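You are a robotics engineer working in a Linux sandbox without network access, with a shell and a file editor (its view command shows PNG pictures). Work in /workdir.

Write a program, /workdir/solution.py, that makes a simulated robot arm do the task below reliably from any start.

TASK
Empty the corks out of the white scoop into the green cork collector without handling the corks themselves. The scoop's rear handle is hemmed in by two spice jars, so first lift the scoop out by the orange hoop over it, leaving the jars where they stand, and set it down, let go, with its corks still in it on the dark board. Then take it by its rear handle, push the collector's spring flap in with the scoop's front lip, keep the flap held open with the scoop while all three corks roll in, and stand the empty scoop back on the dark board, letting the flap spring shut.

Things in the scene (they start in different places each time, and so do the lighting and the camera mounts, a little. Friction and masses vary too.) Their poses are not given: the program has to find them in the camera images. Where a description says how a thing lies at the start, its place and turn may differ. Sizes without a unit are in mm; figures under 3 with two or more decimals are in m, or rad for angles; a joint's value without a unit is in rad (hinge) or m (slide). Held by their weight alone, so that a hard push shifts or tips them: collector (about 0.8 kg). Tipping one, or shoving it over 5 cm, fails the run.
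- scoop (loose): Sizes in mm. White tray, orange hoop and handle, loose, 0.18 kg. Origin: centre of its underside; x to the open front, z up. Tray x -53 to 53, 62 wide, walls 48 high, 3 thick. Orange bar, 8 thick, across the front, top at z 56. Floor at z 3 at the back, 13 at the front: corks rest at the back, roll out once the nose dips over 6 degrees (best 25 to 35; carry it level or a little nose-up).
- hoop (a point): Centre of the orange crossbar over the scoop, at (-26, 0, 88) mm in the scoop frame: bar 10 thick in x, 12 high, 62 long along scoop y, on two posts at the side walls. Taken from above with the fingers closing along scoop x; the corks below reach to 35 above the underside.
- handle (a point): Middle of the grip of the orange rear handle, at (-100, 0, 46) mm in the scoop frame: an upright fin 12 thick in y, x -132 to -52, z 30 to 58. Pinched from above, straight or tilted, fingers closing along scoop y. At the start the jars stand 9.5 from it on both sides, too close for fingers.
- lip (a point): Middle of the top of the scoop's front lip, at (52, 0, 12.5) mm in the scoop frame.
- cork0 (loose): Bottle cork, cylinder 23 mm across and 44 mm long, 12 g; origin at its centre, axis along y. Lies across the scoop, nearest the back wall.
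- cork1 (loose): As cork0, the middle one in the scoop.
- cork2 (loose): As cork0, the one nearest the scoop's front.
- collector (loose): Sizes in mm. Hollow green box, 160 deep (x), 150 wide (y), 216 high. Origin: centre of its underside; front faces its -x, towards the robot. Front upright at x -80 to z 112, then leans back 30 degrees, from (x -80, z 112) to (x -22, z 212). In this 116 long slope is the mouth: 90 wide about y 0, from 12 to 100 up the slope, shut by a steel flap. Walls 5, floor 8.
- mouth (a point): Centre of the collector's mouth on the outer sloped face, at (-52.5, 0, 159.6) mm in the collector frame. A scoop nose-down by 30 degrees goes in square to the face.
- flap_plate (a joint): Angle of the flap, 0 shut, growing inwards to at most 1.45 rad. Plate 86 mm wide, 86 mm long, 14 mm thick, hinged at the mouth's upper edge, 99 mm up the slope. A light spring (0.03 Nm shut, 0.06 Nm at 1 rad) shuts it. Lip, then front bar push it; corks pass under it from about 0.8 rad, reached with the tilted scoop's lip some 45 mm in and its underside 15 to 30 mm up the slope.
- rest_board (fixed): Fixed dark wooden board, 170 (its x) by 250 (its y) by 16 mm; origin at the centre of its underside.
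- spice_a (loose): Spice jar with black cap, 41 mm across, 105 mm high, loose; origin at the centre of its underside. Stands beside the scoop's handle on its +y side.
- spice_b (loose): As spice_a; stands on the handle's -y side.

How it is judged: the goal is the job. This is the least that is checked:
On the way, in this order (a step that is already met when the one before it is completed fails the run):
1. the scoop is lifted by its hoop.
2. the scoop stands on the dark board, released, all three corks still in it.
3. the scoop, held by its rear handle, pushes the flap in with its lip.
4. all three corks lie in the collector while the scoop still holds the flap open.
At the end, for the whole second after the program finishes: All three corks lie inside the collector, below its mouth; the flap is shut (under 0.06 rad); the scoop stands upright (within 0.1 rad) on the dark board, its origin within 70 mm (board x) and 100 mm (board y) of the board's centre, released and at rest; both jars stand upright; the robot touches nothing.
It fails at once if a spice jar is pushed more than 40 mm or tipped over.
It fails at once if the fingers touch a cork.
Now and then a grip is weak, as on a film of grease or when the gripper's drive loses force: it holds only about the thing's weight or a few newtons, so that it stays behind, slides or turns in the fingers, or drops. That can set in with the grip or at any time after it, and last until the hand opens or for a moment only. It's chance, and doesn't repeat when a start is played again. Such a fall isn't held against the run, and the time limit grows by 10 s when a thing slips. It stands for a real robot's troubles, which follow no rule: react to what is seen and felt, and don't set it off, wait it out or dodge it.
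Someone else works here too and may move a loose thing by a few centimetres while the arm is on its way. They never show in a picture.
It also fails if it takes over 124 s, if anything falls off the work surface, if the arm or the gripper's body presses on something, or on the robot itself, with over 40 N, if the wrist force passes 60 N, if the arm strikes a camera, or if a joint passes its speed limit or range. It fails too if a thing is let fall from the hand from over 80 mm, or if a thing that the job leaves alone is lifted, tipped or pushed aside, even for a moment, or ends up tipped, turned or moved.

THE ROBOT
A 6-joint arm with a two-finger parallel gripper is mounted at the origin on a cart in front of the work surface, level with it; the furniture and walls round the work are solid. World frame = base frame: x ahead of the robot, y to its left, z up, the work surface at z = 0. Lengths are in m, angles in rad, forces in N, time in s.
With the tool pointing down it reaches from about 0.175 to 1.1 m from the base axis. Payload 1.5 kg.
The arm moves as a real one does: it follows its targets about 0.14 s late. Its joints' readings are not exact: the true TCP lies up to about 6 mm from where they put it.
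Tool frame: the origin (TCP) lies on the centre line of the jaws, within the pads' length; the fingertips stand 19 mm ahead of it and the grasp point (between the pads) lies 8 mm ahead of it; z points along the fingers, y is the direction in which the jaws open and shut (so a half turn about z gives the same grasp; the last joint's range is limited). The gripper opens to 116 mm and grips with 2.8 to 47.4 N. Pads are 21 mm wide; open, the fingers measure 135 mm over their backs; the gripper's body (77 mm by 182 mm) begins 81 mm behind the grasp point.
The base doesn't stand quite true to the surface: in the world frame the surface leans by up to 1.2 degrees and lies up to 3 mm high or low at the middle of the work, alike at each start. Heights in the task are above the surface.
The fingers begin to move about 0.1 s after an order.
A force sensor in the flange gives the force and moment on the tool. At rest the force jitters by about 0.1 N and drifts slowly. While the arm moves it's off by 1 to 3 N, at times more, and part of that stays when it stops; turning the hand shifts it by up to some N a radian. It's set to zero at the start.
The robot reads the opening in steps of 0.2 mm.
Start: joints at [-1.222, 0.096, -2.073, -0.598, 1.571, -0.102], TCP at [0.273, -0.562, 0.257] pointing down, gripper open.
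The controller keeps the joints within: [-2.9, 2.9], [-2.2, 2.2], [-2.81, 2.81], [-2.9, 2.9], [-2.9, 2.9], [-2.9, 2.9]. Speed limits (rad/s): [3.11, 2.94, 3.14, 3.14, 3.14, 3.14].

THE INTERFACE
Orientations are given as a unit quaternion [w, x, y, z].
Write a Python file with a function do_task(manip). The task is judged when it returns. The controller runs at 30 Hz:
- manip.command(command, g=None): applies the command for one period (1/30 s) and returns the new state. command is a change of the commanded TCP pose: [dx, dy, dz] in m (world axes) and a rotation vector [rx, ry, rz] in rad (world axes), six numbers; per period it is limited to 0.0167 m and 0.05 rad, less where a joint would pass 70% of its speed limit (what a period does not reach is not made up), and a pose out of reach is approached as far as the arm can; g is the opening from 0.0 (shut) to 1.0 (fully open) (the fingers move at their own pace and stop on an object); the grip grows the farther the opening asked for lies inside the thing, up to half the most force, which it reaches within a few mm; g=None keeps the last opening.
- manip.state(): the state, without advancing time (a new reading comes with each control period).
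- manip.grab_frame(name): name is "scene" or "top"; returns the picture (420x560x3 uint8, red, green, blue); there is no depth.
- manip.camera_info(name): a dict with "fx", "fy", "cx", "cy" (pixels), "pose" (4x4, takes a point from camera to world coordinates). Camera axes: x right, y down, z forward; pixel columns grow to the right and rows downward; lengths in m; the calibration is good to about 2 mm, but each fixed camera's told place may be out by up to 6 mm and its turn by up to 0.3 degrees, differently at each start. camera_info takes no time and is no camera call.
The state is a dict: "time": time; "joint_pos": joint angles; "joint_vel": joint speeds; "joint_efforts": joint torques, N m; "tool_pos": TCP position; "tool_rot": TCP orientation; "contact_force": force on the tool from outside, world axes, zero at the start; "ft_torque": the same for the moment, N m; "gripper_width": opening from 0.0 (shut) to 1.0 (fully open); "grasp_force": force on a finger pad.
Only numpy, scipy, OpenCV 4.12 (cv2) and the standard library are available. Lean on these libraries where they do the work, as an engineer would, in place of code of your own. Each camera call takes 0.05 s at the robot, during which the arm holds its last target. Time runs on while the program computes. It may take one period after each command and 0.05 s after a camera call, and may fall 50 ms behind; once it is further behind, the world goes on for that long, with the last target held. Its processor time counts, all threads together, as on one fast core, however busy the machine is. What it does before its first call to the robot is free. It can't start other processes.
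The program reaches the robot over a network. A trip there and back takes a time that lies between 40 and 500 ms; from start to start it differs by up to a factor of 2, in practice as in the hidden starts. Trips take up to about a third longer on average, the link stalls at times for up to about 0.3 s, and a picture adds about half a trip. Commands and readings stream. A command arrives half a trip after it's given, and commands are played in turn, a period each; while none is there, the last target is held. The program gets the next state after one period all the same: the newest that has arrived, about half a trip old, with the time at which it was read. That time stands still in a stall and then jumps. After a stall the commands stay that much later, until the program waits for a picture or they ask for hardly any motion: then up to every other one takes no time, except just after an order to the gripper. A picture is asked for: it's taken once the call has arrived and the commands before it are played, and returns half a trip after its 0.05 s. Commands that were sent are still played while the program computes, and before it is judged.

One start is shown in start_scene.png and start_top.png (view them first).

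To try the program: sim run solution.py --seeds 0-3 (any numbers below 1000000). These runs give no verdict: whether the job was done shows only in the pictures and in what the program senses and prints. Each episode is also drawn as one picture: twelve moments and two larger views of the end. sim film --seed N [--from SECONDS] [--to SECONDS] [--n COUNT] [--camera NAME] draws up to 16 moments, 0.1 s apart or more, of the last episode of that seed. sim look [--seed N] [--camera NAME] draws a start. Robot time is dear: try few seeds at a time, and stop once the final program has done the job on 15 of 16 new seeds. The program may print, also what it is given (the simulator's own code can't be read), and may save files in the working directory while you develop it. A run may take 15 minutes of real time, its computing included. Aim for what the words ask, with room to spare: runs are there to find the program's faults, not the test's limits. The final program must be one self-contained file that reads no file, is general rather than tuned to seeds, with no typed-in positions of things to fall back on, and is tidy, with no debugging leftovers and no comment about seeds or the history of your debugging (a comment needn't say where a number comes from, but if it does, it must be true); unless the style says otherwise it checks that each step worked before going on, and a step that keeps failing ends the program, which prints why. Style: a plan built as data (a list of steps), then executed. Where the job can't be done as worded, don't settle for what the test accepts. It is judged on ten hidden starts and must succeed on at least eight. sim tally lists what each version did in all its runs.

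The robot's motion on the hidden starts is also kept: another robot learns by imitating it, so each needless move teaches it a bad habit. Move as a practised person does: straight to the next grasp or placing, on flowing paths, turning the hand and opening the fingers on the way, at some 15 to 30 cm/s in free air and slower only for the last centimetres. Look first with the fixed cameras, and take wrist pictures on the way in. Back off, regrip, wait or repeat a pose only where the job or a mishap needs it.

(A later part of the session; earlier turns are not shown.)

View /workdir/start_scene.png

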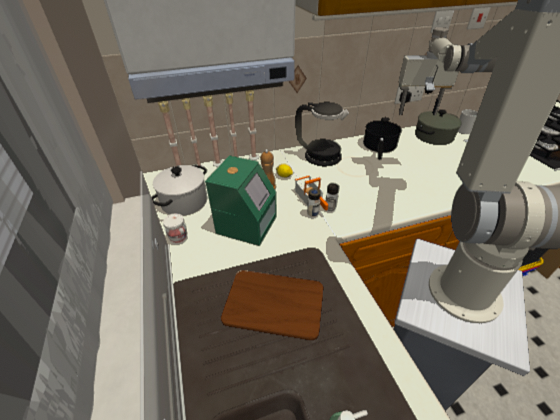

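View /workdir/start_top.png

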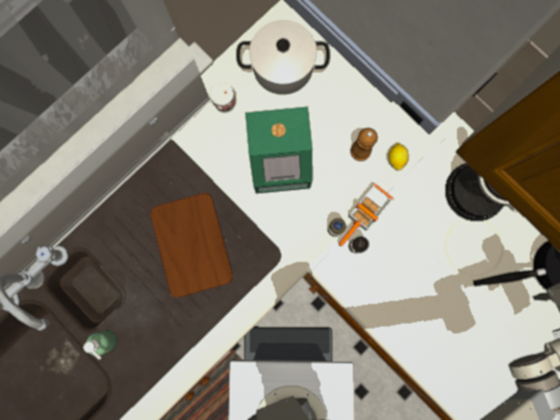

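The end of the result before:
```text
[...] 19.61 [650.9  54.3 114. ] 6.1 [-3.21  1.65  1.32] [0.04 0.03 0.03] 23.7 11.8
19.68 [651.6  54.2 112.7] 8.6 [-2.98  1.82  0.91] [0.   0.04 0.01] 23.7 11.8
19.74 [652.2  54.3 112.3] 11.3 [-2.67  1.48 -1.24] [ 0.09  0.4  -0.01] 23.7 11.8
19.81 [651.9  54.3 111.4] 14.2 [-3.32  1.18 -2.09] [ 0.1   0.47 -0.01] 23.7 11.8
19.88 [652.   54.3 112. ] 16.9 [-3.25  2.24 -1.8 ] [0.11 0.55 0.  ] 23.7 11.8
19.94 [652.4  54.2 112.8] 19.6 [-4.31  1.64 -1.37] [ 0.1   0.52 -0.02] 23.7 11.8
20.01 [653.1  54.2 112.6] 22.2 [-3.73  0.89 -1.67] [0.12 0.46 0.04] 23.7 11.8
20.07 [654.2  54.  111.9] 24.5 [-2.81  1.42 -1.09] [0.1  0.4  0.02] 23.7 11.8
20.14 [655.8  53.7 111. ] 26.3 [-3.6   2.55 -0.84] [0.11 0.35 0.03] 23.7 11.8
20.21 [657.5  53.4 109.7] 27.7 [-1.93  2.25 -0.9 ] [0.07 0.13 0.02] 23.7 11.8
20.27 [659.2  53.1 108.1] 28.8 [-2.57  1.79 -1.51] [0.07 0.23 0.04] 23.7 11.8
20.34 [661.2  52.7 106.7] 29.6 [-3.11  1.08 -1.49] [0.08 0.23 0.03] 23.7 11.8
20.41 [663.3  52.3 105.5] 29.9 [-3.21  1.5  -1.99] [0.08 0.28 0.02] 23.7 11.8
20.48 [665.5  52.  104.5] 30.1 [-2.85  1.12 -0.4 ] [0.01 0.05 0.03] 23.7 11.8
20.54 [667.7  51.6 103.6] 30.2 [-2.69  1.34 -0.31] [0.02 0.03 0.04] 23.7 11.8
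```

```bash
cd /workdir; python3 tr.py data/shove.pkl 1 23.15 23.5; python3 - <<'E'
import pickle,glob
from solution import *
np.set_printoptions(precision=0,suppress=True,linewidth=260)
for f in sorted(glob.glob('data/r_*')):
    d=pickle.load(open(f,'rb'))
    for n,k in d['marks']:
      if n in('pour','push flap'):
        L=[s for _,_,s in d['log'][k:k+50]]
        y=-Rotation.from_quat(np.roll(L[0]['tool_rot'],-1)).as_matrix()[:,1]
        M=np.array([s['ft_torque']@y for s in L]);print(f[7:14],n[:4],' '.join('%3d'%v for v in (M-M[:4].mean())[4:]*100))
E
```

```text
23.17 [588.9  73.5 132.8] -3.2 [-2.78 -1.75 -3.2 ] [-0.05  0.7   0.09] 23.6 11.8
23.20 [588.9  73.4 132.8] -3.2 [-2.96 -1.51 -3.19] [-0.03  0.71  0.08] 23.6 11.8
23.23 [588.9  73.4 132.8] -3.2 [-2.96 -1.55 -3.08] [-0.04  0.69  0.07] 23.6 11.8
23.27 [588.9  73.3 132.7] -3.2 [-2.99 -1.45 -2.95] [-0.04  0.68  0.09] 23.6 11.8
23.30 [589.   73.2 132.6] -3.2 [-2.77 -2.63 -1.08] [-0.29  0.38 -0.04] 19.8 11.8
23.33 [589.   73.2 132.2] -3.2 [-2.1  -0.92 -3.41] [0.06 0.82 0.13] 23.7 11.8
23.37 [588.6  73.  130.9] -3.0 [-3.6  -1.79 -4.06] [0.   1.05 0.08] 23.7 11.8
23.40 [588.6  72.8 129.6] -2.9 [-3.25 -1.87 -2.18] [-0.06  0.65  0.06] 23.7 11.8
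23.43 [589.4  72.5 128.5] -2.8 [-3.55 -1.74 -3.94] [-0.04  0.84  0.07] 23.7 11.8
23.47 [591.6  72.3 128.1] -2.8 [-3.73 -1.22 -3.51] [-0.03  0.87  0.07] 23.7 11.8
0.33008 push   0   0   0   0   0   0   0   0   0   1   2   4   4   5   4   2   3   2   1  -1  -7  -5  -3  -2  -1  -3  -4   0   0   0   1   2   0  -1  -1   0  -2  -1  -1  -5 -26 -46 -50 -50 -51 -42
0.33113 push   0   0   1   0  -1 -33  14  36  -4  14  17  10   2  -1  -3  -6  -6  -5  -6  -6  -6  -7  25  32  30  30  27  28  22  33  29  34  28  26  10  15 -12  -7   6  17  11   7   6   6  -1   0
0.33113 push   0   0   0   1   2   0   0   2   2   2   4  11  14  11  12  13  13  13  18  31  19   7  11  12  14  15  13  16  16  15  18  18  15  19  13  10  13  12 -14 -34 -33 -24 -11  -1  -6  12
0.33890 push  -2  -2  -1  -1   0   1   2   4   5   6   8   7   3  -3  -2  -1  -3  -5  -3  -4  -3  -2  -5  -7   0   1   0   1   0   0   1  -1  -2  -4  -5  -8  -6 -15 -36 -48 -42 -31  -6  -3  -7   2
0.34077 pour   0  -1  -1  -1  -1  -1  -2  -1   1   0  10  11  10   4   0  -4  -7  -9 -11  -9  -9 -11  -9  -9 -10 -11 -10  -9 -10 -10 -13 -13 -13 -14 -17 -23 -29 -31 -26 -23 -25  -9  -9  -4   0   2
0.35496 pour   0   0   0   0   0  -1   0   0   0   0   6   4   7  10   8   6   2  -1  -4  -4  -5  -5  -4  -5  -4  -7  -5  -6  -3  -8  -7  -6  -7  -6  -8 -15 -25 -30 -36 -39 -38 -35 -36 -17  -8   1
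0.35607 pour   0   0   0   0   0   1   2   4   5   7   1   2   4   6   3   2   0  -3  -4  -6  -6  -6  -5  -6  -7  -9  -4  -8  -6  -7  -8  -8  -9 -10 -11 -21 -28 -31 -31 -31 -27  -6  -3   2   4   4
0.35614 push   0   0   0   0   0  -1   0   0   0  -3  -2   9  13  10   9   5   3  -8  -7  -4  -3  -2  -3  -3  -3  -5   0   0   2   0   2   2   0   0   0  -2  -1  -7  -7 -41 -44 -46 -49 -46 -36  -9
0.35701 pour   1   2   1   1   0   0  -1   1   1   0   0   7  10  13  11   7   4   0  -3  -4  -7  -7  -5  -7  -6  -7  -7  -9  -4  -8  -9  -8  -9  -9  -9 -19 -28 -32 -36 -36 -35 -34 -32 -13 -10  -8
```

```bash
cd /workdir; cat > exp2.py <<'E'

def do_task(m):
    j=Job(m)
    for s in PLAN[:3]: s.act(j); s.check(j)
    for w in (8,9,9.4,9.7,10,10.3,10.6,12,10,9.7,9.4,9,8,7):
        j.arm.wait(.6,w*MM); print(w,round(j.arm.width*1e3,2),round(j.arm.mean('grasp_force'),1))
E
cat solution.py exp2.py > dev2.py; sim run dev2.py --seeds 2
```

```text
seed 2: ran (14.98 s, 0.17 s of it while the program computed)
  peaks (forces smoothed over 0.04 s; joint_speed as a share of its limit): {'wrist_N': 1.67, 'joint_speed': 0.28}
  printed:
    8 9.75 23.7
    9 9.75 23.7
    9.4 9.75 16.7
    9.7 9.92 8.4
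    10 10.09 1.4
    10.3 10.26 0.0
    10.6 10.6 0.0
    12 11.97 0.0
    10 10.09 1.3
    9.7 9.92 8.4
    9.4 9.75 16.8
    9 9.75 23.7
    8 9.75 23.7
    7 9.75 23.7
seed 2 drawn, picture: /workdir/pics/film_25_2.png
1 run
```

```bash
cd /workdir; python3 - <<'E'
s=open('solution.py').read()
def rep(a,b):
    global s
    assert s.count(a)==1,(s.count(a),a)
    s=s.replace(a,b)
def between(a,b,new):
    global s
    i=s.index(a); j=s.index(b,i) if b else len(s)
    s=s[:i]+new+s[j:]
rep('''    return np.mean(red > 0.8 * green) > 0.6
''','''    return np.mean(red > 0.8 * green) > 0.6


def stray_cork(first, top, scoop, collector):
    """Whether a cork-coloured patch has appeared since `first`, away from scoop and collector."""
    before, now = (cv2.inRange(cv2.cvtColor(view.image, cv2.COLOR_RGB2HSV), (9, 95, 110), (19, 175, 255))
                   for view in (first, top))
    now[cv2.dilate(before, np.ones((7, 7))) > 0] = 0
    for model, T in ((SCOOP, scoop), (COLLECTOR, collector)):
        outline = cv2.convexHull(top.project(apply(T, model.edges[:, 0])).astype(np.int32))
        cv2.fillConvexPoly(now, outline, 0)
    patches = cv2.connectedComponentsWithStats(cv2.morphologyEx(now, cv2.MORPH_OPEN, np.ones((4, 4))))[2]
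    return any(40 < area < 450 for area in patches[1:, cv2.CC_STAT_AREA])
''')
rep('''        """Take `frame`, which is fixed to the tool, along the route. True if `until` cut it short."""
        for T in trajectory(self.target @ frame, route, ease) @ inv(frame):
            self.send(T, opening)
''','''        """Take `frame`, which is fixed to the tool, along the route. True if `until` cut it short.

        `opening` is a width, or a function that gives one for each period.
        """
        for T in trajectory(self.target @ frame, route, ease) @ inv(frame):
            self.send(T, opening() if callable(opening) else opening)
''')
rep("tilt=15 * DEG","tilt=12 * DEG")
rep("CARRY_DIP = -3\n","")
rep("BORNE_MOMENT = 0.18 ","BORNE_MOMENT = 0.13 ")
between("# Ways into and out","class Job:",'''# Places at the mouth: the nose's depth and its height up the slope in mm, the scoop's dip in
# degrees, and the speed to get there. The scoop comes nose-up and high over the sill, and dips only
# while its lip is well inside. There it keeps low, for near the hinge the flap is so hard to push
# that the collector would slide.
BEFORE_MOUTH = (-42, 16, -9)
WAY_IN = [(-14, 27, -4, 0.09), (0, 32, -2, 0.06), (23, 31.5, 2, 0.045),
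          (26, 27, 14, 0.013), (30, 21, 26, 0.016), (39, 20, 30, 0.035)]
POURING = (55, 21, 30)
WAY_OUT = [(30, 23, 24, 0.07), (22, 31, 6, 0.03), (-30, 22, 0, 0.15)]
OPEN_DEPTH = 0.044


''')
rep('''        self.unloaded = None    # wrist moment just before the handle was gripped
        self.pours = 0
''','''        self.unloaded = None    # wrist force and moment just before the fingers closed
        self.first_view = None
        self.pours, self.emptied = 0, False
''')
rep('''    # ---- places and paths
''','''    def jolted(self):
        """Whether the grip has just faltered, or the scoop's nose has been caught with a jerk."""
        step = (self.arm.mean("ft_torque", 0, 1) - self.arm.mean("ft_torque", 3, 6)) @ self.held[:3, 1]
        return step > 0.22 or self.arm.state["grasp_force"] < self.arm.mean("grasp_force", 3, 6) - 3

    # ---- places and paths
''')
between("    def carry(self","    def pinch",'''    def carry(self, route, ease=0.6, opening=None, until=lambda: False):
        """Take the held scoop along the route. True if `until` cut it short."""
        stopped = self.arm.move(route, self.grip, opening, ease,
                                lambda: until() or self.lost() or norm(self.force_step()) > 10)
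        self.check_held()
        require(not stopped or until(), "the scoop ran into something")
        return stopped

''')
rep('self.unloaded = self.arm.mean("ft_torque")','self.unloaded = {key: self.arm.mean(key) for key in ("contact_force", "ft_torque")}')
rep('- self.unloaded) @','- self.unloaded["ft_torque"]) @')
between("    def touch_down","    def let_go",'''    def stop_pressing(self):
        """On landing, take back what the target has run ahead of the arm, and start to open."""
        overshoot = self.arm.tcp[2, 3] - self.arm.target[2, 3]
        self.arm.send(raised(self.arm.target, np.clip(overshoot - 2 * MM, 0, 12 * MM)), OPEN)

''')
between("    def carry_to_board","    def grip_handle",'''    def carry_to_board(self):
        """Up, across, and down until the board takes the weight; the grip is eased to give way then."""
        lifted, rest = raised(self.held, OVER_JARS - self.held[2, 3]), self.rest_pose()
        eased_width = self.arm.width - 0.1 * MM

        def within(distance):
            return norm(self.held[:3, 3] - rest[:3, 3]) < distance

        def landed():
            return within(0.025) and (self.arm.mean("contact_force", 0, 2) - self.unloaded["contact_force"])[2] > 3

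        route = [(lifted, BRISK), *self.swing(lifted, raised(rest, 0.045)),
                 (raised(rest, 0.010), SLOW), (raised(rest, -0.018), CREEP)]
        require(self.carry(route, opening=lambda: eased_width if within(0.06) else 0.0, until=landed),
                "the scoop did not meet the board")

    def release_hoop(self):
        self.stop_pressing()
        self.let_go()
        self.placed = self.scoop

    def hover_at_handle(self):
        hover = raised(self.scoop @ HANDLE_GRASP, HOVER)
        route = [(hover, BRISK)]
        if norm(difference(self.arm.target, hover)[3:]) > 0.5:    # clear the hoop before turning
            rise = max(0, self.scoop[2, 3] + 0.135 - self.arm.target[2, 3])
            route.insert(0, (raised(self.arm.target, rise), BRISK))
        self.arm.move(route, opening=OPEN)

''')
rep("FAST, BRISK, SLOW, CREEP = 0.28, 0.16, 0.07, 0.010","FAST, BRISK, SLOW, CREEP = 0.28, 0.16, 0.07, 0.014")
rep("self.leave_for(pose(-0.046 * self.collector[:3, 0]) @ self.at_mouth(0, 24, CARRY_DIP))","self.leave_for(self.at_mouth(*BEFORE_MOUTH))")
rep("repeats = min(self.pours - 1, 2)","repeats = min(self.pours, 2)")
between("    def push_flap","    def hold_flap",'''    def push_flap(self):
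        """Lip first, then tipping. A jolt stops it for as long as the corks cannot have rolled."""
        route = [(self.at_mouth(*place), speed) for *place, speed in WAY_IN] + [(self.pouring_pose(), 0.04)]
        stopped = self.carry(route, ease=0.35, until=lambda: dip_of(self.held) < 7 * DEG and self.jolted())
        require(not stopped, "the scoop slipped or caught on its way in")
        self.arm.wait(0.15)

''')
rep('''        self.arm.wait(0.7)
''','''        self.arm.wait(0.7)
        self.pours += 1
''')
rep('''        if feel:
            self.touch_down()
        self.let_go()

    def retire(self):
        self.arm.move([(self.arm.target @ pose((0, 0, -0.065)), BRISK)], ease=0.4)
''','''        if feel:
            require(self.carry([(raised(self.held, -0.02), CREEP)], ease=0.1, until=lambda: self.force_step()[2] > 3),
                    "the scoop did not meet the board")
            self.stop_pressing()
        self.let_go()

    def look_round(self):
        self.look("top")
''')
rep("for name, view in self.views.items()}\n\n    def check_at_hoop","for name, view in self.views.items()}\n        self.first_view = self.views[\"top\"]\n\n    def check_at_hoop")
rep('''        require(dip_of(held) < 12 * DEG, "the scoop has tipped in the fingers")''','''        require(dip_of(held) < 16 * DEG, "the scoop has tipped in the fingers")''')
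rep('''"the flap is not open far enough")
''','''"the flap is not open far enough")
        self.emptied = True
''')
between("    def check_emptied",None,'''    def check_emptied(self):
        held = self.see_held_scoop("top", "scene")
        if held is not None:    # if it is hidden here, the corks are counted once it stands
            self.grip = inv(self.arm.target) @ held
            if dip_of(held) < 20 * DEG:
                self.emptied = count_corks(self.views["top"], held) < 0.4
                require(self.emptied, "a cork is still in the scoop")

    def check_stands_empty(self):
        self.see_standing_scoop("top")
        require(self.on_board(self.scoop, 0.03), "the scoop is not well on the board")
        self.emptied = count_corks(self.views["top"], self.scoop) < 0.4
        require(self.emptied, "a cork is still in the scoop")
        require(self.see_collector(), "the collector does not stand where it was expected")
        self.emptied = flap_is_shut(self.views["top"], self.collector)
        require(self.emptied, "something holds the flap open")

    def check_no_strays(self):
        require(not stray_cork(self.first_view, self.views["top"], self.scoop, self.collector),
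                "a cork seems to lie outside the collector")

    # ---- recoveries: each returns the name of the step to go on with

    def regroup(self):
        """With the scoop down or gone: open, rise, find it again and take up the plan from there."""
        guess = self.scoop if self.grip is None else self.stood(self.arm.tcp @ self.grip)
        self.placed = None
        self.open_fingers()
        rise = guess[2, 3] + 0.15 - self.arm.target[2, 3]
        if rise > 0.01:
            self.arm.move([(raised(self.arm.target, rise), BRISK)])
        heights = np.array([0, BOARD_TOP]) - apply(inv(self.board), guess[:3, 3])[2]
        scoop = locate(self.look("top", "scene"), SCOOP, FALLEN,
                       [(turns(SCOOP, self.scoop, 12, 4), grid(0.03, 0.004)),
                        (turns(SCOOP, guess, 176, 8), grid(0.11, 0.005, heights))])
        require(scoop is not None, "the scoop does not stand upright anywhere near")
        upright = scoop[2, 2] > np.cos(4 * DEG)
        self.scoop = self.stood(scoop) if upright else scoop
        if upright and self.on_board(scoop, 0.03) and abs(wrap(heading(scoop) - azimuth(scoop))) < 75 * DEG:
            return "back off" if self.emptied else "reach handle"
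        return "reach hoop"

    def look_again(self):
        return "find things"

    def regrip(self, step):
        """Take a fresh grip on the spot if the fingers are on the scoop."""
        if self.grip is None or not 0.007 < self.arm.width < 0.016:
            return self.regroup()
        self.arm.move([(self.scoop, SLOW)], self.grip, ease=0.25)
        self.open_fingers()
        return step

    def regrip_hoop(self):
        return self.regrip("grip hoop")

    def regrip_handle(self):
        return self.regrip("grip handle")

    def carry_again(self, step):
        """If the scoop is still in hand, ease off whatever stopped it and go on with `step`."""
        if self.grip is None or self.lost():
            return self.regroup()
        self.arm.move([(raised(self.arm.tcp, 0.01), BRISK)], ease=0.2)
        return step

    def land_again(self):
        return self.carry_again("carry to board")

    def stand_again(self):
        return self.carry_again("carry back")

    def put_back(self):
        """Stand the scoop on the board, to take a fresh grip."""
        if not self.lost():
            self.carry_back()
            self.stand_scoop()
        return self.regroup()

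    def pour_again(self):
        return self.regroup() if self.lost() else "carry to mouth"


# -------------------------------------------------------------------- plan

Step = namedtuple("Step", "name act check recover")

FREE_THE_SCOOP = [
    Step("find things", Job.find_things, Job.check_found, Job.look_again),
    Step("reach hoop", Job.reach_hoop, Job.check_at_hoop, Job.regroup),
    Step("grip hoop", Job.grip_hoop, Job.check_gripped, Job.regrip_hoop),
    Step("carry to board", Job.carry_to_board, Job.check_held, Job.land_again),
    Step("release hoop", Job.release_hoop, Job.check_released, Job.regroup),
]
EMPTY_THE_SCOOP = [
    Step("reach handle", Job.hover_at_handle, Job.check_at_handle, Job.regroup),
    Step("grip handle", Job.grip_handle, Job.check_gripped, Job.regrip_handle),
    Step("heft", Job.heft, Job.check_borne, Job.regrip_handle),
    Step("carry to mouth", Job.carry_to_mouth, Job.check_at_mouth, Job.put_back),
    Step("push flap", Job.push_flap, Job.check_in_mouth, Job.pour_again),
    Step("hold flap", Job.hold_flap, Job.check_flap_held, Job.pour_again),
    Step("carry back", Job.carry_back, Job.check_emptied, Job.pour_again),
    Step("stand scoop", Job.stand_scoop, Job.check_released, Job.stand_again),
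]
FINISH = [
    Step("back off", Job.hover_at_handle, Job.check_stands_empty, Job.regroup),
    Step("look round", Job.look_round, Job.check_no_strays, None),
]
PLAN = FREE_THE_SCOOP + EMPTY_THE_SCOOP + FINISH
TRIES = 4


def plan_from(name, emptied):
    """The steps from `name` on. A scoop that was dropped empty is only put back on the board."""
    steps = PLAN[[step.name for step in PLAN].index(name):]
    if emptied and steps[0] in FREE_THE_SCOOP:
        return [step for step in steps if step not in EMPTY_THE_SCOOP]
    return steps


def do_task(manip):
    job, failures, steps = Job(manip), Counter(), list(PLAN)
    while steps:
        step = steps.pop(0)
        try:
            step.act(job)
            step.check(job)
        except Mishap as mishap:
            failures[step.name] += 1
            print(f"'{step.name}' failed: {mishap}.")
            try:
                require(step.recover, "that cannot be put right")
                require(failures[step.name] < TRIES, f"it has failed {TRIES} times")
                steps = plan_from(step.recover(job), job.emptied)
            except Mishap as reason:
                print(f"Giving up: {reason}.")
                return
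    print("Done: the scoop is empty and stands on the board, and the flap is shut.")
''')
rep('''    def let_go(self):
        self.scoop, self.grip = self.stood(self.held), None
        self.arm.wait(1.2, OPEN, until=lambda: self.arm.width > 0.02)
''','''    def open_fingers(self):
        self.grip = None
        self.arm.wait(1.2, OPEN, until=lambda: self.arm.width > 0.02)

    def let_go(self):
        self.scoop = self.stood(self.held)
        self.open_fingers()
''')
open('solution.py','w').write(s)
r=open('rec.py').read()
r=r.replace("-job.unloaded)","-job.unloaded['ft_torque'])")
r=r.replace("if st.name=='set down' and L: _notes.append('creep=%.1f'%(1e3*(job._z-L[-4]['tool_pos'][2])))","if st.name=='carry to board' and job.grip is not None: _notes.append('landed=%.1f'%(1e3*((job.arm.tcp@job.grip)[2,3]-job.rest_pose()[2,3])))\n            if st.name in('carry to board','carry to mouth','push flap','hold flap','carry back') and L: _notes.append('gf=%.0f'%min(s['grasp_force'] for s in L[:len(L) if st.name!='carry to board' else 80]))")
r=r.replace("PLAN=[_wrap(s) for s in PLAN]","FREE_THE_SCOOP,EMPTY_THE_SCOOP,FINISH=([_wrap(s) for s in P] for P in (FREE_THE_SCOOP,EMPTY_THE_SCOOP,FINISH)); PLAN=FREE_THE_SCOOP+EMPTY_THE_SCOOP+FINISH")
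open('rec.py','w').write(r)
E
cat > ts.py <<'E'
from to import *
import glob
for f in ['data/shove.pkl']+sorted(glob.glob('data/r_*')):
    d,(b,c,s),mk=load(f); v=mk(len(d['frames'])-1); c=locate_standing([v],COLLECTOR,c)
    s=locate_standing([v],SCOOP,b@pose((0,0,.016),heading(c)-heading(b)))
    if s is None: print(f,'none'); continue
    xs,ys=np.meshgrid(np.arange(-40,40,2)*MM,np.array([-10,0,10])*MM);p=apply(s,np.c_[xs.ravel(),ys.ravel(),np.full(xs.size,.02)]);r,g,bb=v.colours(p)
    print(f,stray_cork(mk(0),v,s,c),flap_is_shut(v,c),np.percentile((r-bb)/r,[30,60,70])*100)
E
OMP_NUM_THREADS=1 python3 ts.py; cat solution.py rec.py > dev.py; sim run dev.py --seeds 5-8
```

```text
data/shove.pkl True True [-6.7 -6.2 -6.2]
data/r_0.33008.pkl False True [-7.9 -7.4 -2. ]
data/r_0.33113.pkl True True [-6.7 -6.2 -6.2]
data/r_0.33890.pkl False True [-0.5  0.5  3. ]
data/r_0.34077.pkl False True [0.9 9.2 9.8]
data/r_0.35478.pkl False True [14.8 15.3 15.3]
data/r_0.35496.pkl False True [6.2 6.7 6.7]
data/r_0.35607.pkl False True [5.7 7.8 8.5]
data/r_0.35614.pkl False True [-1.  -1.  -0.9]
data/r_0.35701.pkl False True [-3.8 -3.3 -2.3]
seed 5: ran (29.1 s, 0.29 s of it while the program computed)
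  peaks (forces smoothed over 0.04 s; joint_speed as a share of its limit): {'wrist_N': 22.05, 'joint_speed': 0.49}
  printed:
     0.0 find things    dF=0.0 q3=0.00 B2=0.94 C2=1.00 S2=0.83 scoop [ 456.9 -145.9    0.3  -34.1] col [705.   58.4  -0.9  -7.1]
     0.8 reach hoop     dF=5.4 q3=-2.52 S1=0.77 C1=1.00 scoop [-0.3  0.4 -0.   0.3] col [-0.2  0.4 -0.  -0.4]
     3.5 grip hoop      dF=2.3 q3=-2.55 
     5.3 carry to board dF=10.2 q3=-2.55 landed=4.5 gf=24
     9.5 release hoop   dF=14.0 q3=-2.29 scoop [-198.4  395.4   16.1   26.3]
     9.9 reach handle   dF=3.7 q3=-2.46 S1=0.87 corks=2.78 C1=1.00 bias [-4.9  0.6 -0. ] scoop [ 0.  -0.2  0.  -0. ] col [-4.6 -0.5 -0.1  0.4]
    12.1 grip handle    dF=3.5 q3=-2.47 
    13.9 heft           dF=2.0 q3=-2.47 M=0.234
    14.5 carry to mouth dF=3.0 q3=-2.68 S2=0.89 held-nominal [ 1.7  0.2  1.1 -0.  -0.6  0. ] nose [-41.7   0.2  18.3  -0.  -39.6   0. ] C2=0.91 col [ 0.1  0.1 -0.1 -0. ] gf=24
    16.6 push flap      dF=3.3 q3=-2.69 S1=0.77 held-nominal [-0.2 -1.  -9.2 -0.   4.5  0. ] nose [54.7 -1.   7.6 -0.   4.5  0. ] C1=0.92 col [ 0.8  0.1  0.  -0. ] gf=24
    19.9 hold flap      dF=0.7 q3=-2.00 gf=24 depth=50.8
    20.6 carry back     dF=2.7 q3=-2.60 S2=0.79 held-nominal [  0.7  -5.6 -11.8   0.    3.5  -0. ] nose [-78.9 202.8 -45.8  -0.  -22.6   0. ] corks=0.00 gf=24
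    23.4 stand scoop    dF=13.3 q3=-2.48 scoop [-4.9  0.3 -0.   0.3]
    26.5 back off       dF=2.0 q3=-2.48 S1=0.85 corks=0.00 C1=1.00 scoop [ 2.9 -1.2 -0.   1.4] col [ 0.2 -0.4 -0.1  0.3]
    27.6 look round     dF=0.0 q3=0.00 
    Done: the scoop is empty and stands on the board, and the flap is shut.
    data/r_0.33113.pkl
seed 6: ran (29.26 s, 0.25 s of it while the program computed)
  peaks (forces smoothed over 0.04 s; joint_speed as a share of its limit): {'wrist_N': 23.86, 'joint_speed': 0.51}
  printed:
     0.0 find things    dF=0.0 q3=0.00 B2=1.00 C2=1.00 S2=0.86 scoop [ 570.1 -256.8    2.3   -7.5] col [711.7  24.9   1.   -4. ]
     0.8 reach hoop     dF=2.9 q3=-2.23 S1=0.83 C1=1.00 scoop [-0. -0.  0. -0.] col [-0.1  0.1  0.  -0.2]
     3.4 grip hoop      dF=1.8 q3=-2.23 
     5.2 carry to board dF=8.5 q3=-2.40 landed=2.3 gf=24
     9.9 release hoop   dF=15.3 q3=-2.23 scoop [-132.3  580.    16.     3.4]
    10.3 reach handle   dF=3.7 q3=-2.40 S1=0.93 corks=2.72 C1=1.00 bias [-3.6  0.3 -0. ] scoop [-0.  -0.2  0.  -0.3] col [-3.5 -0.2  0.   0.2]
    12.6 grip handle    dF=1.5 q3=-2.42 
    14.4 heft           dF=1.8 q3=-2.42 M=0.232
    15.0 carry to mouth dF=2.5 q3=-2.70 S2=0.95 held-nominal [ 2.3  1.   0.8  0.2 -0.9  0. ] nose [-41.3   1.2  18.7   0.3 -39.9  -0.2] C2=0.93 col [ 0.1 -0.  -0.1  0. ] gf=24
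    17.4 push flap      dF=4.0 q3=-2.70 S1=0.75 held-nominal [  6.2  -9.  -12.2  -0.1   6.4  -0. ] nose [60.9 -9.1  2.9 -0.1  6.4 -0. ] C1=0.97 col [-0.  -0.2 -0.  -0.1] gf=24
    20.7 hold flap      dF=1.1 q3=-1.98 gf=24 depth=49.7
    21.4 carry back     dF=2.9 q3=-2.62 S2=0.92 held-nominal [ 0.  -5.9 -9.9  0.   3.6  0. ] nose [-75.5 290.6 -47.2   0.3 -20.9  -0.1] corks=0.00 gf=24
    24.6 stand scoop    dF=4.1 q3=-2.42 scoop [-3.6  0.2 -0.   0.4]
    26.6 back off       dF=1.7 q3=-2.43 S1=0.89 corks=0.00 C1=1.00 scoop [ 1.5 -3.3 -0.   0.3] col [0.1 0.1 0.  0.1]
    27.8 look round     dF=0.0 q3=0.00 
    Done: the scoop is empty and stands on the board, and the flap is shut.
    data/r_0.33890.pkl
seed 7: ran (31.81 s, 0.32 s of it while the program computed)
  peaks (forces smoothed over 0.04 s; joint_speed as a share of its limit): {'wrist_N': 20.24, 'joint_speed': 0.49}
  printed:
     0.0 find things    dF=0.0 q3=0.00 B2=0.94 C2=1.00 S2=0.81 scoop [ 496.1 -207.9    0.6  -32.1] col [698.9  48.   -0.9  -9.2]
     1.0 reach hoop     dF=4.2 q3=-2.40 S1=0.79 C1=1.00 scoop [-0.8  0.   0.  -0. ] col [-0.3  0.3  0.  -0.4]
     3.9 grip hoop      dF=1.8 q3=-2.43 
     5.7 carry to board dF=9.6 q3=-2.44 landed=3.0 gf=24
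    10.2 release hoop   dF=13.5 q3=-2.32 scoop [-289.2  433.6   16.1   22.5]
    10.7 reach handle   dF=3.7 q3=-2.47 S1=0.92 corks=2.72 C1=1.00 bias [ 0.2 -0.   0. ] scoop [0.  0.1 0.  0. ] col [ 0.6 -0.4 -0.   0.3]
    13.2 grip handle    dF=2.3 q3=-2.49 
    15.0 heft           dF=1.8 q3=-2.48 M=0.187
    15.8 carry to mouth dF=2.4 q3=-2.68 S2=0.87 held-nominal [ 1.2  1.   2.7  0.2 -0.8  0. ] nose [-43.2   1.2  19.4   0.3 -39.8  -0.2] C2=0.96 col [-0.   0.  -0.1  0. ] gf=24
    18.3 push flap      dF=1.9 q3=-2.69 S1=0.77 held-nominal [ 5.1 -4.1 -9.9 -0.1  4.2  0. ] nose [60.  -4.1  7.3 -0.1  4.2  0. ] C1=0.90 col [1.8 0.1 0.  0. ] gf=24
    21.7 hold flap      dF=0.6 q3=-2.00 gf=24 depth=50.2
    22.4 carry back     dF=2.5 q3=-2.59 S2=0.80 held-nominal [  3.7  -4.7 -13.8  -0.    2.2   0. ] nose [-109.2  222.9  -61.6    0.2  -24.4   -0.1] corks=0.00 gf=24
    25.7 stand scoop    dF=11.2 q3=-2.49 scoop [ 0.2  0.  -0.   0.4]
    29.0 back off       dF=1.5 q3=-2.49 S1=0.81 corks=0.00 C1=1.00 scoop [ 4.4 -2.2 -0.   0.7] col [ 0.4 -0.3 -0.   0.1]
    30.3 look round     dF=0.0 q3=0.00 
    Done: the scoop is empty and stands on the board, and the flap is shut.
    data/r_0.35614.pkl
seed 8: ran (30.96 s, 0.28 s of it while the program computed)
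  peaks (forces smoothed over 0.04 s; joint_speed as a share of its limit): {'wrist_N': 22.34, 'joint_speed': 0.48}
  printed:
     0.0 find things    dF=0.0 q3=0.00 B2=1.00 C2=1.00 S2=0.83 scoop [ 455.4 -210.1    1.8  -37.4] col [712.2  92.9   0.8  10.1]
     1.0 reach hoop     dF=8.2 q3=-2.47 S1=0.80 C1=1.00 scoop [-0.2  0.2  0.   0.2] col [ 0.   0.  -0.  -0.2]
     3.9 grip hoop      dF=1.4 q3=-2.50 
     5.8 carry to board dF=9.4 q3=-2.50 landed=4.2 gf=24
    10.3 release hoop   dF=12.6 q3=-2.19 scoop [-222.9  467.8   16.    47.1]
    10.8 reach handle   dF=5.0 q3=-2.40 S1=0.90 corks=2.78 C1=1.00 bias [-5.  -0.9 -0. ] scoop [ 0.  -1.9 -0.  -0.5] col [-5.1 -0.2 -0.   0.2]
    13.3 grip handle    dF=2.3 q3=-2.43 
    15.2 heft           dF=3.0 q3=-2.43 M=0.193
    15.9 carry to mouth dF=3.0 q3=-2.72 S2=0.85 held-nominal [-1.2  1.   3.5 -0.1 -0.2  0. ] nose [-45.2   0.9  18.1  -0.1 -39.2   0.1] C2=0.96 col [ 0.2  0.  -0.1  0. ] gf=24
    18.6 push flap      dF=2.3 q3=-2.70 S1=0.72 held-nominal [  8.6  -7.9 -12.1   0.    3.   -0. ] nose [63.5 -7.9  6.2  0.   3.  -0. ] C1=0.96 col [ 2.4 -0.4  0.   0.1] gf=24
    22.0 hold flap      dF=1.3 q3=-1.98 gf=24 depth=50.7
    22.7 carry back     dF=3.5 q3=-2.63 S2=0.87 held-nominal [-2.6  0.6 -2.2 -0.2  3.2  0. ] nose [  2.3 229.7  19.3  -0.3 -24.1   0.2] corks=0.00 gf=24
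    26.0 stand scoop    dF=3.8 q3=-2.44 scoop [-5.1  2.   0.   0.8]
    28.1 back off       dF=1.4 q3=-2.44 S1=0.93 corks=0.00 C1=1.00 scoop [ 1.1 -0.8 -0.   0.6] col [-0.4  0.2 -0.   0.3]
    29.4 look round     dF=0.0 q3=0.00 
    Done: the scoop is empty and stands on the board, and the flap is shut.
    data/r_0.33008.pkl
seed 5 drawn, picture: /workdir/pics/film_29_5.png
seed 6 drawn, picture: /workdir/pics/film_29_6.png
seed 7 drawn, picture: /workdir/pics/film_29_7.png
seed 8 drawn, picture: /workdir/pics/film_29_8.png
4 run
```

```bash
cd /workdir; export OMP_NUM_THREADS=1; cat > tb.py <<'E'
from to import *
def ov(v,T,r=45,S=500):
    c=v.project(apply(T,(-.03,0,.05))).round();k=S/2/r
    im=wire(v,T,[],c,r,S)
    for p in v.outline(SCOOP,T)[1]: cv2.circle(im,tuple(((p-c+r+.5)*k).astype(int).tolist()),1,(0,0,255),-1)
    for p in v.match(SCOOP,T,2)[0][1]: cv2.circle(im,tuple(((p-c+r+.5)*k).astype(int).tolist()),1,(0,255,255),-1)
    return im
out=[]
for f in ('33113','35614','33890','33008'):
    d,(b,c,s),mk=load(f'data/r_0.{f}.pkl');n=len(d['frames']);V=[mk(n-3),mk(n-2)];V[0].tool=V[1].tool
    N=V[1].tool@inv(HANDLE_GRASP)
    for sp in (8,1.5):
        spread=IN_HAND.copy();spread[1]=sp*MM
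        sh=grid(.009,.003,np.arange(-9,10,3)*MM)
        if sp<8: sh=apply(pose(yaw=heading(N)),[(x*MM,0,z*MM) for x in range(-9,10,3) for z in range(-9,10,3)])
        T=locate(V,SCOOP,spread,[([N@about(HANDLE_POINT,dip=a*DEG) for a in (0,4,8,12)],sh)])
        print(f,sp,(apply(inv(N)@T,HANDLE_POINT)-HANDLE_POINT)*1e3,dip_of(inv(N)@T)/DEG,agreement(V,SCOOP,T))
        if sp==8 and len(out)<2: out.append(np.hstack([ov(v,T) for v in V]))
cv2.imwrite('pics/Z.png',np.vstack(out)[...,::-1])
E
python3 tb.py; python3 tr.py data/r_0.33113.pkl 1 9.0 10.0
```

View /workdir/pics/Z.png

```text
33113 8 [ 8.6 -4.8 -4.9] 8.512201283385593 0.8588235294117647
33113 1.5 [ 8.2 -3.3 -5.3] 8.084876095563835 0.8245614035087719
35614 8 [ 4.7 -3.4 -9.6] 5.668965778473188 0.7962962962962963
35614 1.5 [  4.9  -2.3 -12.5] 4.69507290532598 0.754601226993865
33890 8 [ 7.1 -4.2 -5.4] 9.459087111994954 0.9090909090909091
33890 1.5 [ 6.5 -2.5 -4. ] 9.186803874780205 0.8829787234042553
33008 8 [3.9 1.7 4.8] 6.242147554893681 0.8611111111111112
33008 1.5 [4.  1.4 4.7] 6.247791054872962 0.8611111111111112
9.03 [505.  427.3  38.9] 12.2 [ 0.19 -4.75 -2.22] [-0.24  0.01  0.16] 11.2 9.9
9.07 [505.1 427.4  38.4] 12.2 [ 0.07 -4.58 -2.02] [-0.25  0.    0.17] 11.2 9.9
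9.10 [505.3 427.5  38. ] 12.2 [-0.19 -4.68 -1.79] [-0.25 -0.01  0.17] 11.2 9.9
9.13 [505.4 427.5  37.6] 12.2 [ 0.54 -4.31 -1.87] [-0.27 -0.01  0.16] 11.2 9.9
9.17 [505.4 427.7  37.3] 12.1 [ 0.25 -4.22 -1.32] [-0.25 -0.01  0.17] 11.1 9.9
9.20 [505.4 427.9  36.9] 12.1 [ 0.51 -4.64 -1.84] [-0.25  0.    0.17] 11.2 9.9
9.23 [505.4 428.1  36.5] 12.1 [ 0.17 -4.54 -1.77] [-0.25 -0.01  0.17] 11.2 9.9
9.27 [505.4 428.2  36. ] 12.1 [ 0.47 -4.33 -1.51] [-0.25  0.    0.16] 11.2 9.9
9.30 [505.4 428.3  35.6] 12.1 [ 0.35 -4.64 -1.54] [-0.26  0.    0.17] 11.2 9.9
9.33 [505.5 428.4  35.2] 12.1 [ 0.52 -4.52 -1.49] [-0.27 -0.    0.17] 11.2 9.9
9.37 [505.5 428.4  34.7] 12.1 [ 0.32 -4.39 -1.51] [-0.27 -0.01  0.17] 11.2 9.9
9.40 [505.6 428.5  34.3] 12.1 [ 0.61 -4.45 -1.9 ] [-0.24  0.    0.16] 11.2 9.9
9.43 [505.8 428.6  34.1] 12.1 [-1.97 -3.02  5.61] [-0.06  0.44  0.18] 11.0 9.9
9.47 [506.3 428.8  34.1] 12.0 [-2.08 -4.83  8.28] [-0.45  0.53  0.16] 11.0 9.9
9.50 [506.8 429.   34.2] 12.0 [-3.53 -5.97 12.34] [-0.53  0.77  0.15] 10.9 9.9
9.53 [507.2 429.2  34.3] 11.9 [-4.25 -5.98 15.06] [-0.58  0.9   0.15] 10.9 9.9
9.57 [507.6 429.4  34.4] 11.9 [-4.5  -5.77 17.15] [-0.57  0.97  0.15] 10.9 9.9
9.60 [508.  429.6  34.5] 11.9 [-4.22 -6.09 18.63] [-0.54  0.97  0.15] 11.0 9.9
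9.63 [508.4 429.8  34.5] 11.8 [-5.42 -6.11 21.39] [-0.55  1.16  0.15] 10.9 9.9
9.67 [508.7 430.   34.5] 11.8 [-5.62 -5.83 22.58] [-0.47  1.2   0.15] 10.8 9.9
9.70 [508.8 430.   34.3] 11.8 [-4.91 -5.09 21.72] [-0.34  1.05  0.14] 10.8 9.9
9.73 [508.8 430.   34.3] 11.8 [-4.38 -4.98 20.23] [-0.3   0.93  0.15] 10.9 9.9
9.77 [508.2 429.7  33.6] 11.8 [ 0.39 -5.95 -1.06] [-0.33 -0.03  0.17] 0.1 10.8
9.80 [507.4 429.3  32.9] 11.9 [ 0.76 -4.73  1.34] [-0.23 -0.06  0.16] 0.0 13.5
9.83 [506.4 428.8  32.1] 12.0 [ 0.04 -4.63  0.38] [-0.26 -0.01  0.17] 0.0 17.1
9.87 [505.6 428.5  31.4] 12.1 [ 0.22 -4.3   0.24] [-0.24 -0.02  0.16] 0.0 21.0
9.90 [505.  428.1  30.9] 12.2 [ 0.27 -3.96  0.25] [-0.23 -0.02  0.17] 0.0 25.1
9.93 [504.4 427.9  30.6] 12.2 [ 0.43 -4.42 -0.1 ] [-0.25 -0.03  0.17] 0.0 29.4
9.97 [504.1 427.7  30.5] 12.2 [ 0.41 -4.74 -0.29] [-0.24 -0.03  0.16] 0.0 33.7
```

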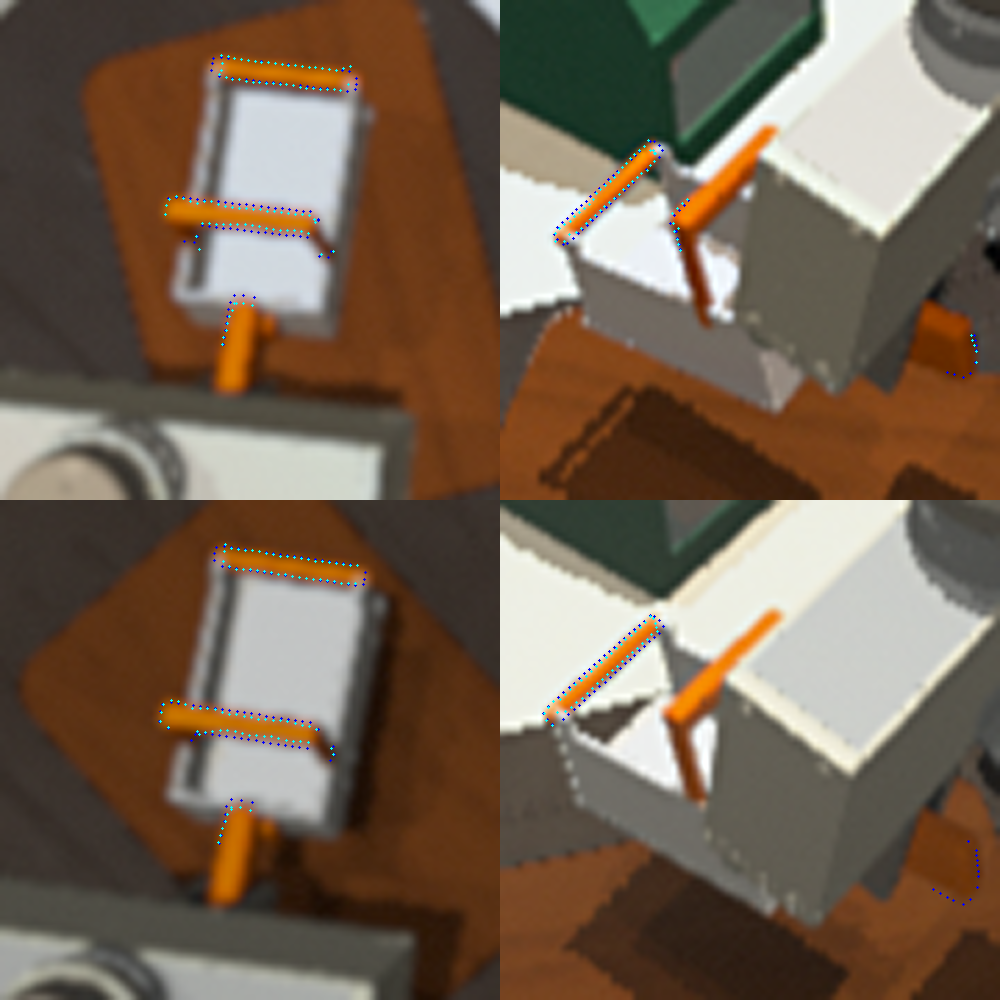

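```bash
cd /workdir; python3 - <<'E'
s=open('solution.py').read()
def rep(a,b):
    global s
    assert s.count(a)==1,(s.count(a),a)
    s=s.replace(a,b)
def between(a,b,new):
    global s
    i=s.index(a); j=s.index(b,i) if b else len(s)
    s=s[:i]+new+s[j:]
rep("box((-40, 40), (-93, 93), (-160, -72)), box((-42, 42), (-42, 42), (-280, -160))","box((-36, 36), (-91, 91), (-145, -73)), box((-36, 36), (-36, 36), (-270, -145))")
rep("0.07, 0.014","0.07, 0.012")
between("    def stand_scoop","    def look_round",'''    def stand_scoop(self):
        """Lower the hand to the height of its grasp; a sunken nose lands first and levels the scoop."""
        sag = max(0, dip_of(HANDLE_GRASP @ self.grip))
        self.grip, rest = inv(HANDLE_GRASP), self.rest_pose()
        arc = [pose(apply(rest @ about(NOSE, dip=dip), HANDLE_POINT) - apply(rest, HANDLE_POINT)) @ rest
               for dip in np.linspace(sag + 4 * DEG, 0, 6)]
        if self.carry([(arc[0], BRISK)] + [(T, 0.05) for T in arc[1:]], 0.45, self.easing_grip(rest, 0.02),
                      until=lambda: self.near(rest, 0.02) and self.force_step()[2] > 8):
            self.stop_pressing()
        self.let_go()

''')
between("    def carry_to_board","    def release_hoop",'''    def carry_to_board(self):
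        """Up, across, and down until the board takes the scoop's weight."""
        lifted, rest = raised(self.held, OVER_JARS - self.held[2, 3]), self.rest_pose()

        def landed():
            support = self.arm.mean("contact_force", 0, 2) - self.unloaded["contact_force"]
            return self.near(rest, 0.025) and support[2] > 3

        route = [(lifted, BRISK), *self.swing(lifted, raised(rest, 0.045)),
                 (raised(rest, 0.010), SLOW), (raised(rest, -0.018), CREEP)]
        require(self.carry(route, 0.6, self.easing_grip(rest, 0.06), landed), "the scoop did not meet the board")

''')
rep("def carry(self, route, ease=0.6, opening","def carry(self, route, ease, opening")
rep('''    def stop_pressing''','''    def easing_grip(self, goal, distance):
        """Openings that halve the grip near the goal, so that it gives way when the scoop lands."""
        eased = self.arm.width - 0.1 * MM
        return lambda: eased if self.near(goal, distance) else 0.0

    def stop_pressing''')
rep('''    def depth(self):''','''    def near(self, goal, distance):
        return norm(self.held[:3, 3] - goal[:3, 3]) < distance

    def depth(self):''')
rep('''        self.leave_for(self.at_mouth(*BEFORE_MOUTH))
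        self.arm.wait(0.1)
''','''        self.leave_for(self.at_mouth(*BEFORE_MOUTH))
''')
rep('''slipped or caught on its way in")
        self.arm.wait(0.15)
''','''slipped or caught on its way in")
''')
rep('''ease=0.3)
            self.arm.wait(0.3)
''','''ease=0.3)
''')
rep('''        views = self.look(*cameras)
        self.arm.resync()
''','''        if self.looked_at != self.arm.commands:
            self.arm.wait(SETTLE)
        views = self.look(*cameras)
        self.arm.resync()
''')
rep("HOVER = 0.055\n","SETTLE = 0.17           # s for the arm to catch up with its target\nHOVER = 0.055\n")
rep('''        held = self.see_held_scoop("top", "scene")
        if held is not None:    # if it is hidden''','''        held = self.see_held_scoop("top")
        if held is None:
            held = self.see_held_scoop("top", "scene")
        if held is not None:    # if it is hidden''')
open('solution.py','w').write(s)
E
cat solution.py rec.py > dev.py; sim run dev.py --seeds 20-25 > out.txt; grep -vE "find things|reach hoop|grip hoop|grip handle|look round|drawn" out.txt
```

```text
seed 20: ran (29.73 s, 0.21 s of it while the program computed)
  peaks (forces smoothed over 0.04 s; joint_speed as a share of its limit): {'wrist_N': 24.18, 'joint_speed': 0.49}; upsets: ['collector was moved 26 mm at 4.9 s']
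  printed:
     6.1 carry to board dF=9.6 q3=-2.45 landed=4.6 gf=24
    10.0 release hoop   dF=12.8 q3=-2.44 scoop [-164.7  305.7   16.    23.4]
    10.5 reach handle   dF=6.4 q3=-2.63 S1=0.92 corks=2.70 C1=0.80 bias [0.2 0.  0. ] scoop [ 0.  -1.7  0.  -0.8] col [-4.8 16.2  0.2  0. ]
    14.9 heft           dF=2.9 q3=-2.66 M=0.209
    15.6 carry to mouth dF=1.8 q3=-2.75 S2=0.94 held-nominal [-1.5 -1.8  6.5 -0.   0.1 -0. ] nose [-47.2  -1.8  20.   -0.  -38.9   0. ] C2=0.92 col [-16.2  -0.1  -0.1   0.1] gf=24
    18.1 push flap      dF=6.8 q3=-2.74 S1=0.71 held-nominal [-4.4  3.3 -7.9 -0.   3.4 -0. ] nose [50.5  3.2 10.  -0.   3.4 -0. ] C1=0.95 col [-0.3  0.1  0.  -0.2] gf=24
    21.5 hold flap      dF=0.9 q3=-2.08 gf=24 depth=52.7
    22.2 carry back     dF=5.5 q3=-2.70 S1=0.88 held-nominal [ 4.8 -4.7 -9.4  0.  -1.7 -0. ] nose [-59.7 166.4 -18.5   0.  -28.2  -0. ] corks=0.00 gf=24
    24.9 stand scoop    dF=2.3 q3=-2.65 scoop [ 0.1  1.7 -0.   0.8]
    26.9 back off       dF=1.8 q3=-2.66 S1=0.88 corks=0.00 C1=1.00 scoop [ 1.6 -6.8 -0.  -0.6] col [ 0.2 -0.1  0.   0.2]
    Done: the scoop is empty and stands on the board, and the flap is shut.
    data/r_0.36118.pkl
seed 21: ran (29.27 s, 0.2 s of it while the program computed)
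  peaks (forces smoothed over 0.04 s; joint_speed as a share of its limit): {'wrist_N': 21.1, 'joint_speed': 0.47}
  printed:
     5.5 carry to board dF=8.0 q3=-2.46 landed=2.1 gf=24
    10.3 release hoop   dF=16.5 q3=-2.21 scoop [-230.7  492.3   16.     4.9]
    10.7 reach handle   dF=2.3 q3=-2.35 S1=0.97 corks=2.78 C1=1.00 bias [-2.8  0.7 -0. ] scoop [ 0.   0.2  0.  -0.2] col [-2.2 -0.7  0.   0.1]
    14.8 heft           dF=2.2 q3=-2.36 M=0.240
    15.5 carry to mouth dF=2.2 q3=-2.67 S2=0.94 held-nominal [ 1.5  2.7  3.2  0.1 -0.3  0. ] nose [-43.    2.8  19.6   0.2 -39.3  -0.1] C2=0.90 col [-0.3  0.2 -0.1  0.1] gf=24
    17.8 push flap      dF=3.3 q3=-2.67 S1=0.78 held-nominal [ 10.3  -9.  -13.5   0.1   4.6   0. ] nose [65.2 -8.9  3.3  0.1  4.6  0. ] C1=0.91 col [-0.1  0.3  0.  -0.2] gf=24
    21.1 hold flap      dF=0.7 q3=-2.04 gf=24 depth=51.4
    21.9 carry back     dF=5.0 q3=-2.58 S1=0.89 held-nominal [ -0.4  -2.4 -14.9  -0.1   4.   -0. ] nose [-84.7 220.3 -51.7   0.  -21.7   0. ] corks=0.00 gf=24
    24.6 stand scoop    dF=4.7 q3=-2.36 scoop [-2.9 -0.2 -0.   0.3]
    26.7 back off       dF=2.0 q3=-2.37 S1=0.90 corks=0.00 C1=1.00 scoop [ 1.7 -0.1  0.   0.4] col [ 0.5 -0.6  0.   0. ]
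    Done: the scoop is empty and stands on the board, and the flap is shut.
    data/r_0.35364.pkl
seed 22: ran (29.24 s, 0.33 s of it while the program computed)
  peaks (forces smoothed over 0.04 s; joint_speed as a share of its limit): {'wrist_N': 23.0, 'joint_speed': 0.48}
  printed:
     5.3 carry to board dF=8.6 q3=-2.52 landed=3.2 gf=24
     9.8 release hoop   dF=14.8 q3=-2.27 scoop [-345.9  374.7   16.1   57.1]
    10.3 reach handle   dF=2.2 q3=-2.48 S1=0.90 corks=2.70 C1=1.00 bias [ 1.8  0.2 -0. ] scoop [ 0.   4.3  0.  -0.6] col [ 1.7 -0.2 -0.   0.3]
    14.4 heft           dF=3.0 q3=-2.48 M=0.201
    15.1 carry to mouth dF=2.3 q3=-2.80 S2=0.83 held-nominal [-1.8  3.5  3.8 -0.1 -0.4  0. ] nose [-46.    3.4  18.1  -0.1 -39.4   0.1] C2=0.97 col [ 0.2  0.  -0.1 -0. ] gf=24
    17.7 push flap      dF=3.6 q3=-2.78 S1=0.66 held-nominal [-4.8  5.9 -6.9  0.2  3.6  0. ] nose [50.1  6.1 10.7  0.2  3.6  0. ] C1=0.94 col [-0.  -0.1  0.  -0.2] gf=24
    21.0 hold flap      dF=0.7 q3=-2.06 gf=24 depth=52.2
    21.7 carry back     dF=3.3 q3=-2.71 S1=0.91 held-nominal [ 0.6 -7.6  6.6  0.  -0.6 -0. ] nose [ -8.8 267.7  25.6  -0.1 -27.3   0.1] corks=0.00 gf=24
    24.7 stand scoop    dF=2.5 q3=-2.49 scoop [ 1.9 -4.3 -0.   0.7]
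    26.6 back off       dF=1.8 q3=-2.49 S1=0.85 corks=0.00 C1=1.00 scoop [1.  0.8 0.  1.2] col [-0.1 -0.  -0.   0.2]
    Done: the scoop is empty and stands on the board, and the flap is shut.
    data/r_0.35703.pkl
seed 23: ran (29.65 s, 0.26 s of it while the program computed)
  peaks (forces smoothed over 0.04 s; joint_speed as a share of its limit): {'wrist_N': 23.76, 'joint_speed': 0.48}; upsets: ['collector was moved 27 mm at 4.9 s']
  printed:
     5.7 carry to board dF=9.2 q3=-2.40 landed=2.9 gf=24
    10.1 release hoop   dF=14.4 q3=-2.26 scoop [-235.7  418.    16.    12.5]
    10.6 reach handle   dF=6.7 q3=-2.40 S1=0.95 corks=2.84 C1=0.97 bias [-0.2  0.  -0. ] scoop [0.  2.4 0.  0.4] col [16.5 20.5  0.1  0.6]
    14.8 heft           dF=2.5 q3=-2.40 M=0.244
    15.5 carry to mouth dF=2.0 q3=-2.57 S2=0.95 held-nominal [-0.7 -1.7  1.6  0.1 -0.   0. ] nose [-43.6  -1.6  16.8   0.1 -39.   -0.1] C2=0.88 col [ 0.1  0.1 -0.2 -0. ] gf=24
    17.9 push flap      dF=3.4 q3=-2.57 S1=0.75 held-nominal [-1.3  1.1 -9.6  0.   4.7  0. ] nose [53.5  1.1  7.   0.   4.7  0. ] C1=0.93 col [-0.5  0.4  0.  -0.3] gf=24
    21.3 hold flap      dF=1.8 q3=-1.91 gf=24 depth=51.7
    22.0 carry back     dF=3.0 q3=-2.49 S1=0.90 held-nominal [ 2.1 -1.7 -9.9 -0.   2.6 -0. ] nose [-142.7  202.4  -80.4    0.1  -22.7    0. ] corks=0.00 gf=24
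    24.9 stand scoop    dF=4.2 q3=-2.41 scoop [-0.2 -2.4 -0.  -0.1]
    27.0 back off       dF=1.6 q3=-2.41 S1=0.95 corks=0.00 C1=0.97 scoop [ 1.3 -2.5 -0.   0.7] col [ 0.4 -0.7  0.   0.4]
    Done: the scoop is empty and stands on the board, and the flap is shut.
    data/r_0.33802.pkl
seed 24: ran (31.03 s, 0.25 s of it while the program computed)
  peaks (forces smoothed over 0.04 s; joint_speed as a share of its limit): {'wrist_N': 23.42, 'joint_speed': 0.46}; upsets: ['collector was moved 35 mm at 5.0 s']
  printed:
     5.7 carry to board dF=5.9 q3=-2.53 landed=3.1 gf=24
    10.4 release hoop   dF=19.8 q3=-2.27 scoop [-256.1  478.6   16.1   29.9]
    10.9 reach handle   dF=3.5 q3=-2.44 S1=0.83 corks=2.72 C1=0.80 bias [ 0.5  0.  -0. ] scoop [ 0.   0.7  0.  -0.3] col [-16.6 -14.6  -0.1   0. ]
    15.2 heft           dF=2.4 q3=-2.46 M=0.210
    15.9 carry to mouth dF=3.0 q3=-2.81 S2=0.87 held-nominal [-0.4  8.   2.6  0.  -0.5 -0. ] nose [-21.8  18.9  42.1  -0.1 -38.3  -0.4] C2=0.92 col [-14.4   0.1  -0.    0.2] gf=24
    18.8 push flap      dF=4.2 q3=-2.81 S1=0.72 held-nominal [  7.7  -8.4 -13.2  -0.    4.2   0. ] nose [62.6 -8.4  3.8 -0.   4.2  0. ] C1=0.95 col [-0.  -0.3  0.   0.3] gf=24
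    22.2 hold flap      dF=0.7 q3=-2.21 gf=24 depth=51.7
    22.9 carry back     dF=2.4 q3=-2.81 S1=0.87 held-nominal [-3.1 -6.6  3.6 -0.   2.5 -0. ] nose [ 11.5 343.8  33.5  -0.1 -23.4   0.1] corks=0.00 gf=24
    26.2 stand scoop    dF=8.1 q3=-2.46 scoop [ 0.5 -0.5 -0.   0.8]
    28.3 back off       dF=1.6 q3=-2.46 S1=0.77 corks=0.00 C1=1.00 scoop [1.5 4.8 0.  0.3] col [-0.1  0.2 -0.  -0.5]
    Done: the scoop is empty and stands on the board, and the flap is shut.
    data/r_0.35345.pkl
seed 25: ran (5.8 s, 0.82 s of it while the program computed)
  peaks (forces smoothed over 0.04 s; joint_speed as a share of its limit): {'wrist_N': 0.03, 'joint_speed': 0.0}
  printed:
    Giving up: it has failed 4 times.
    data/r_0.33661.pkl
6 run
```

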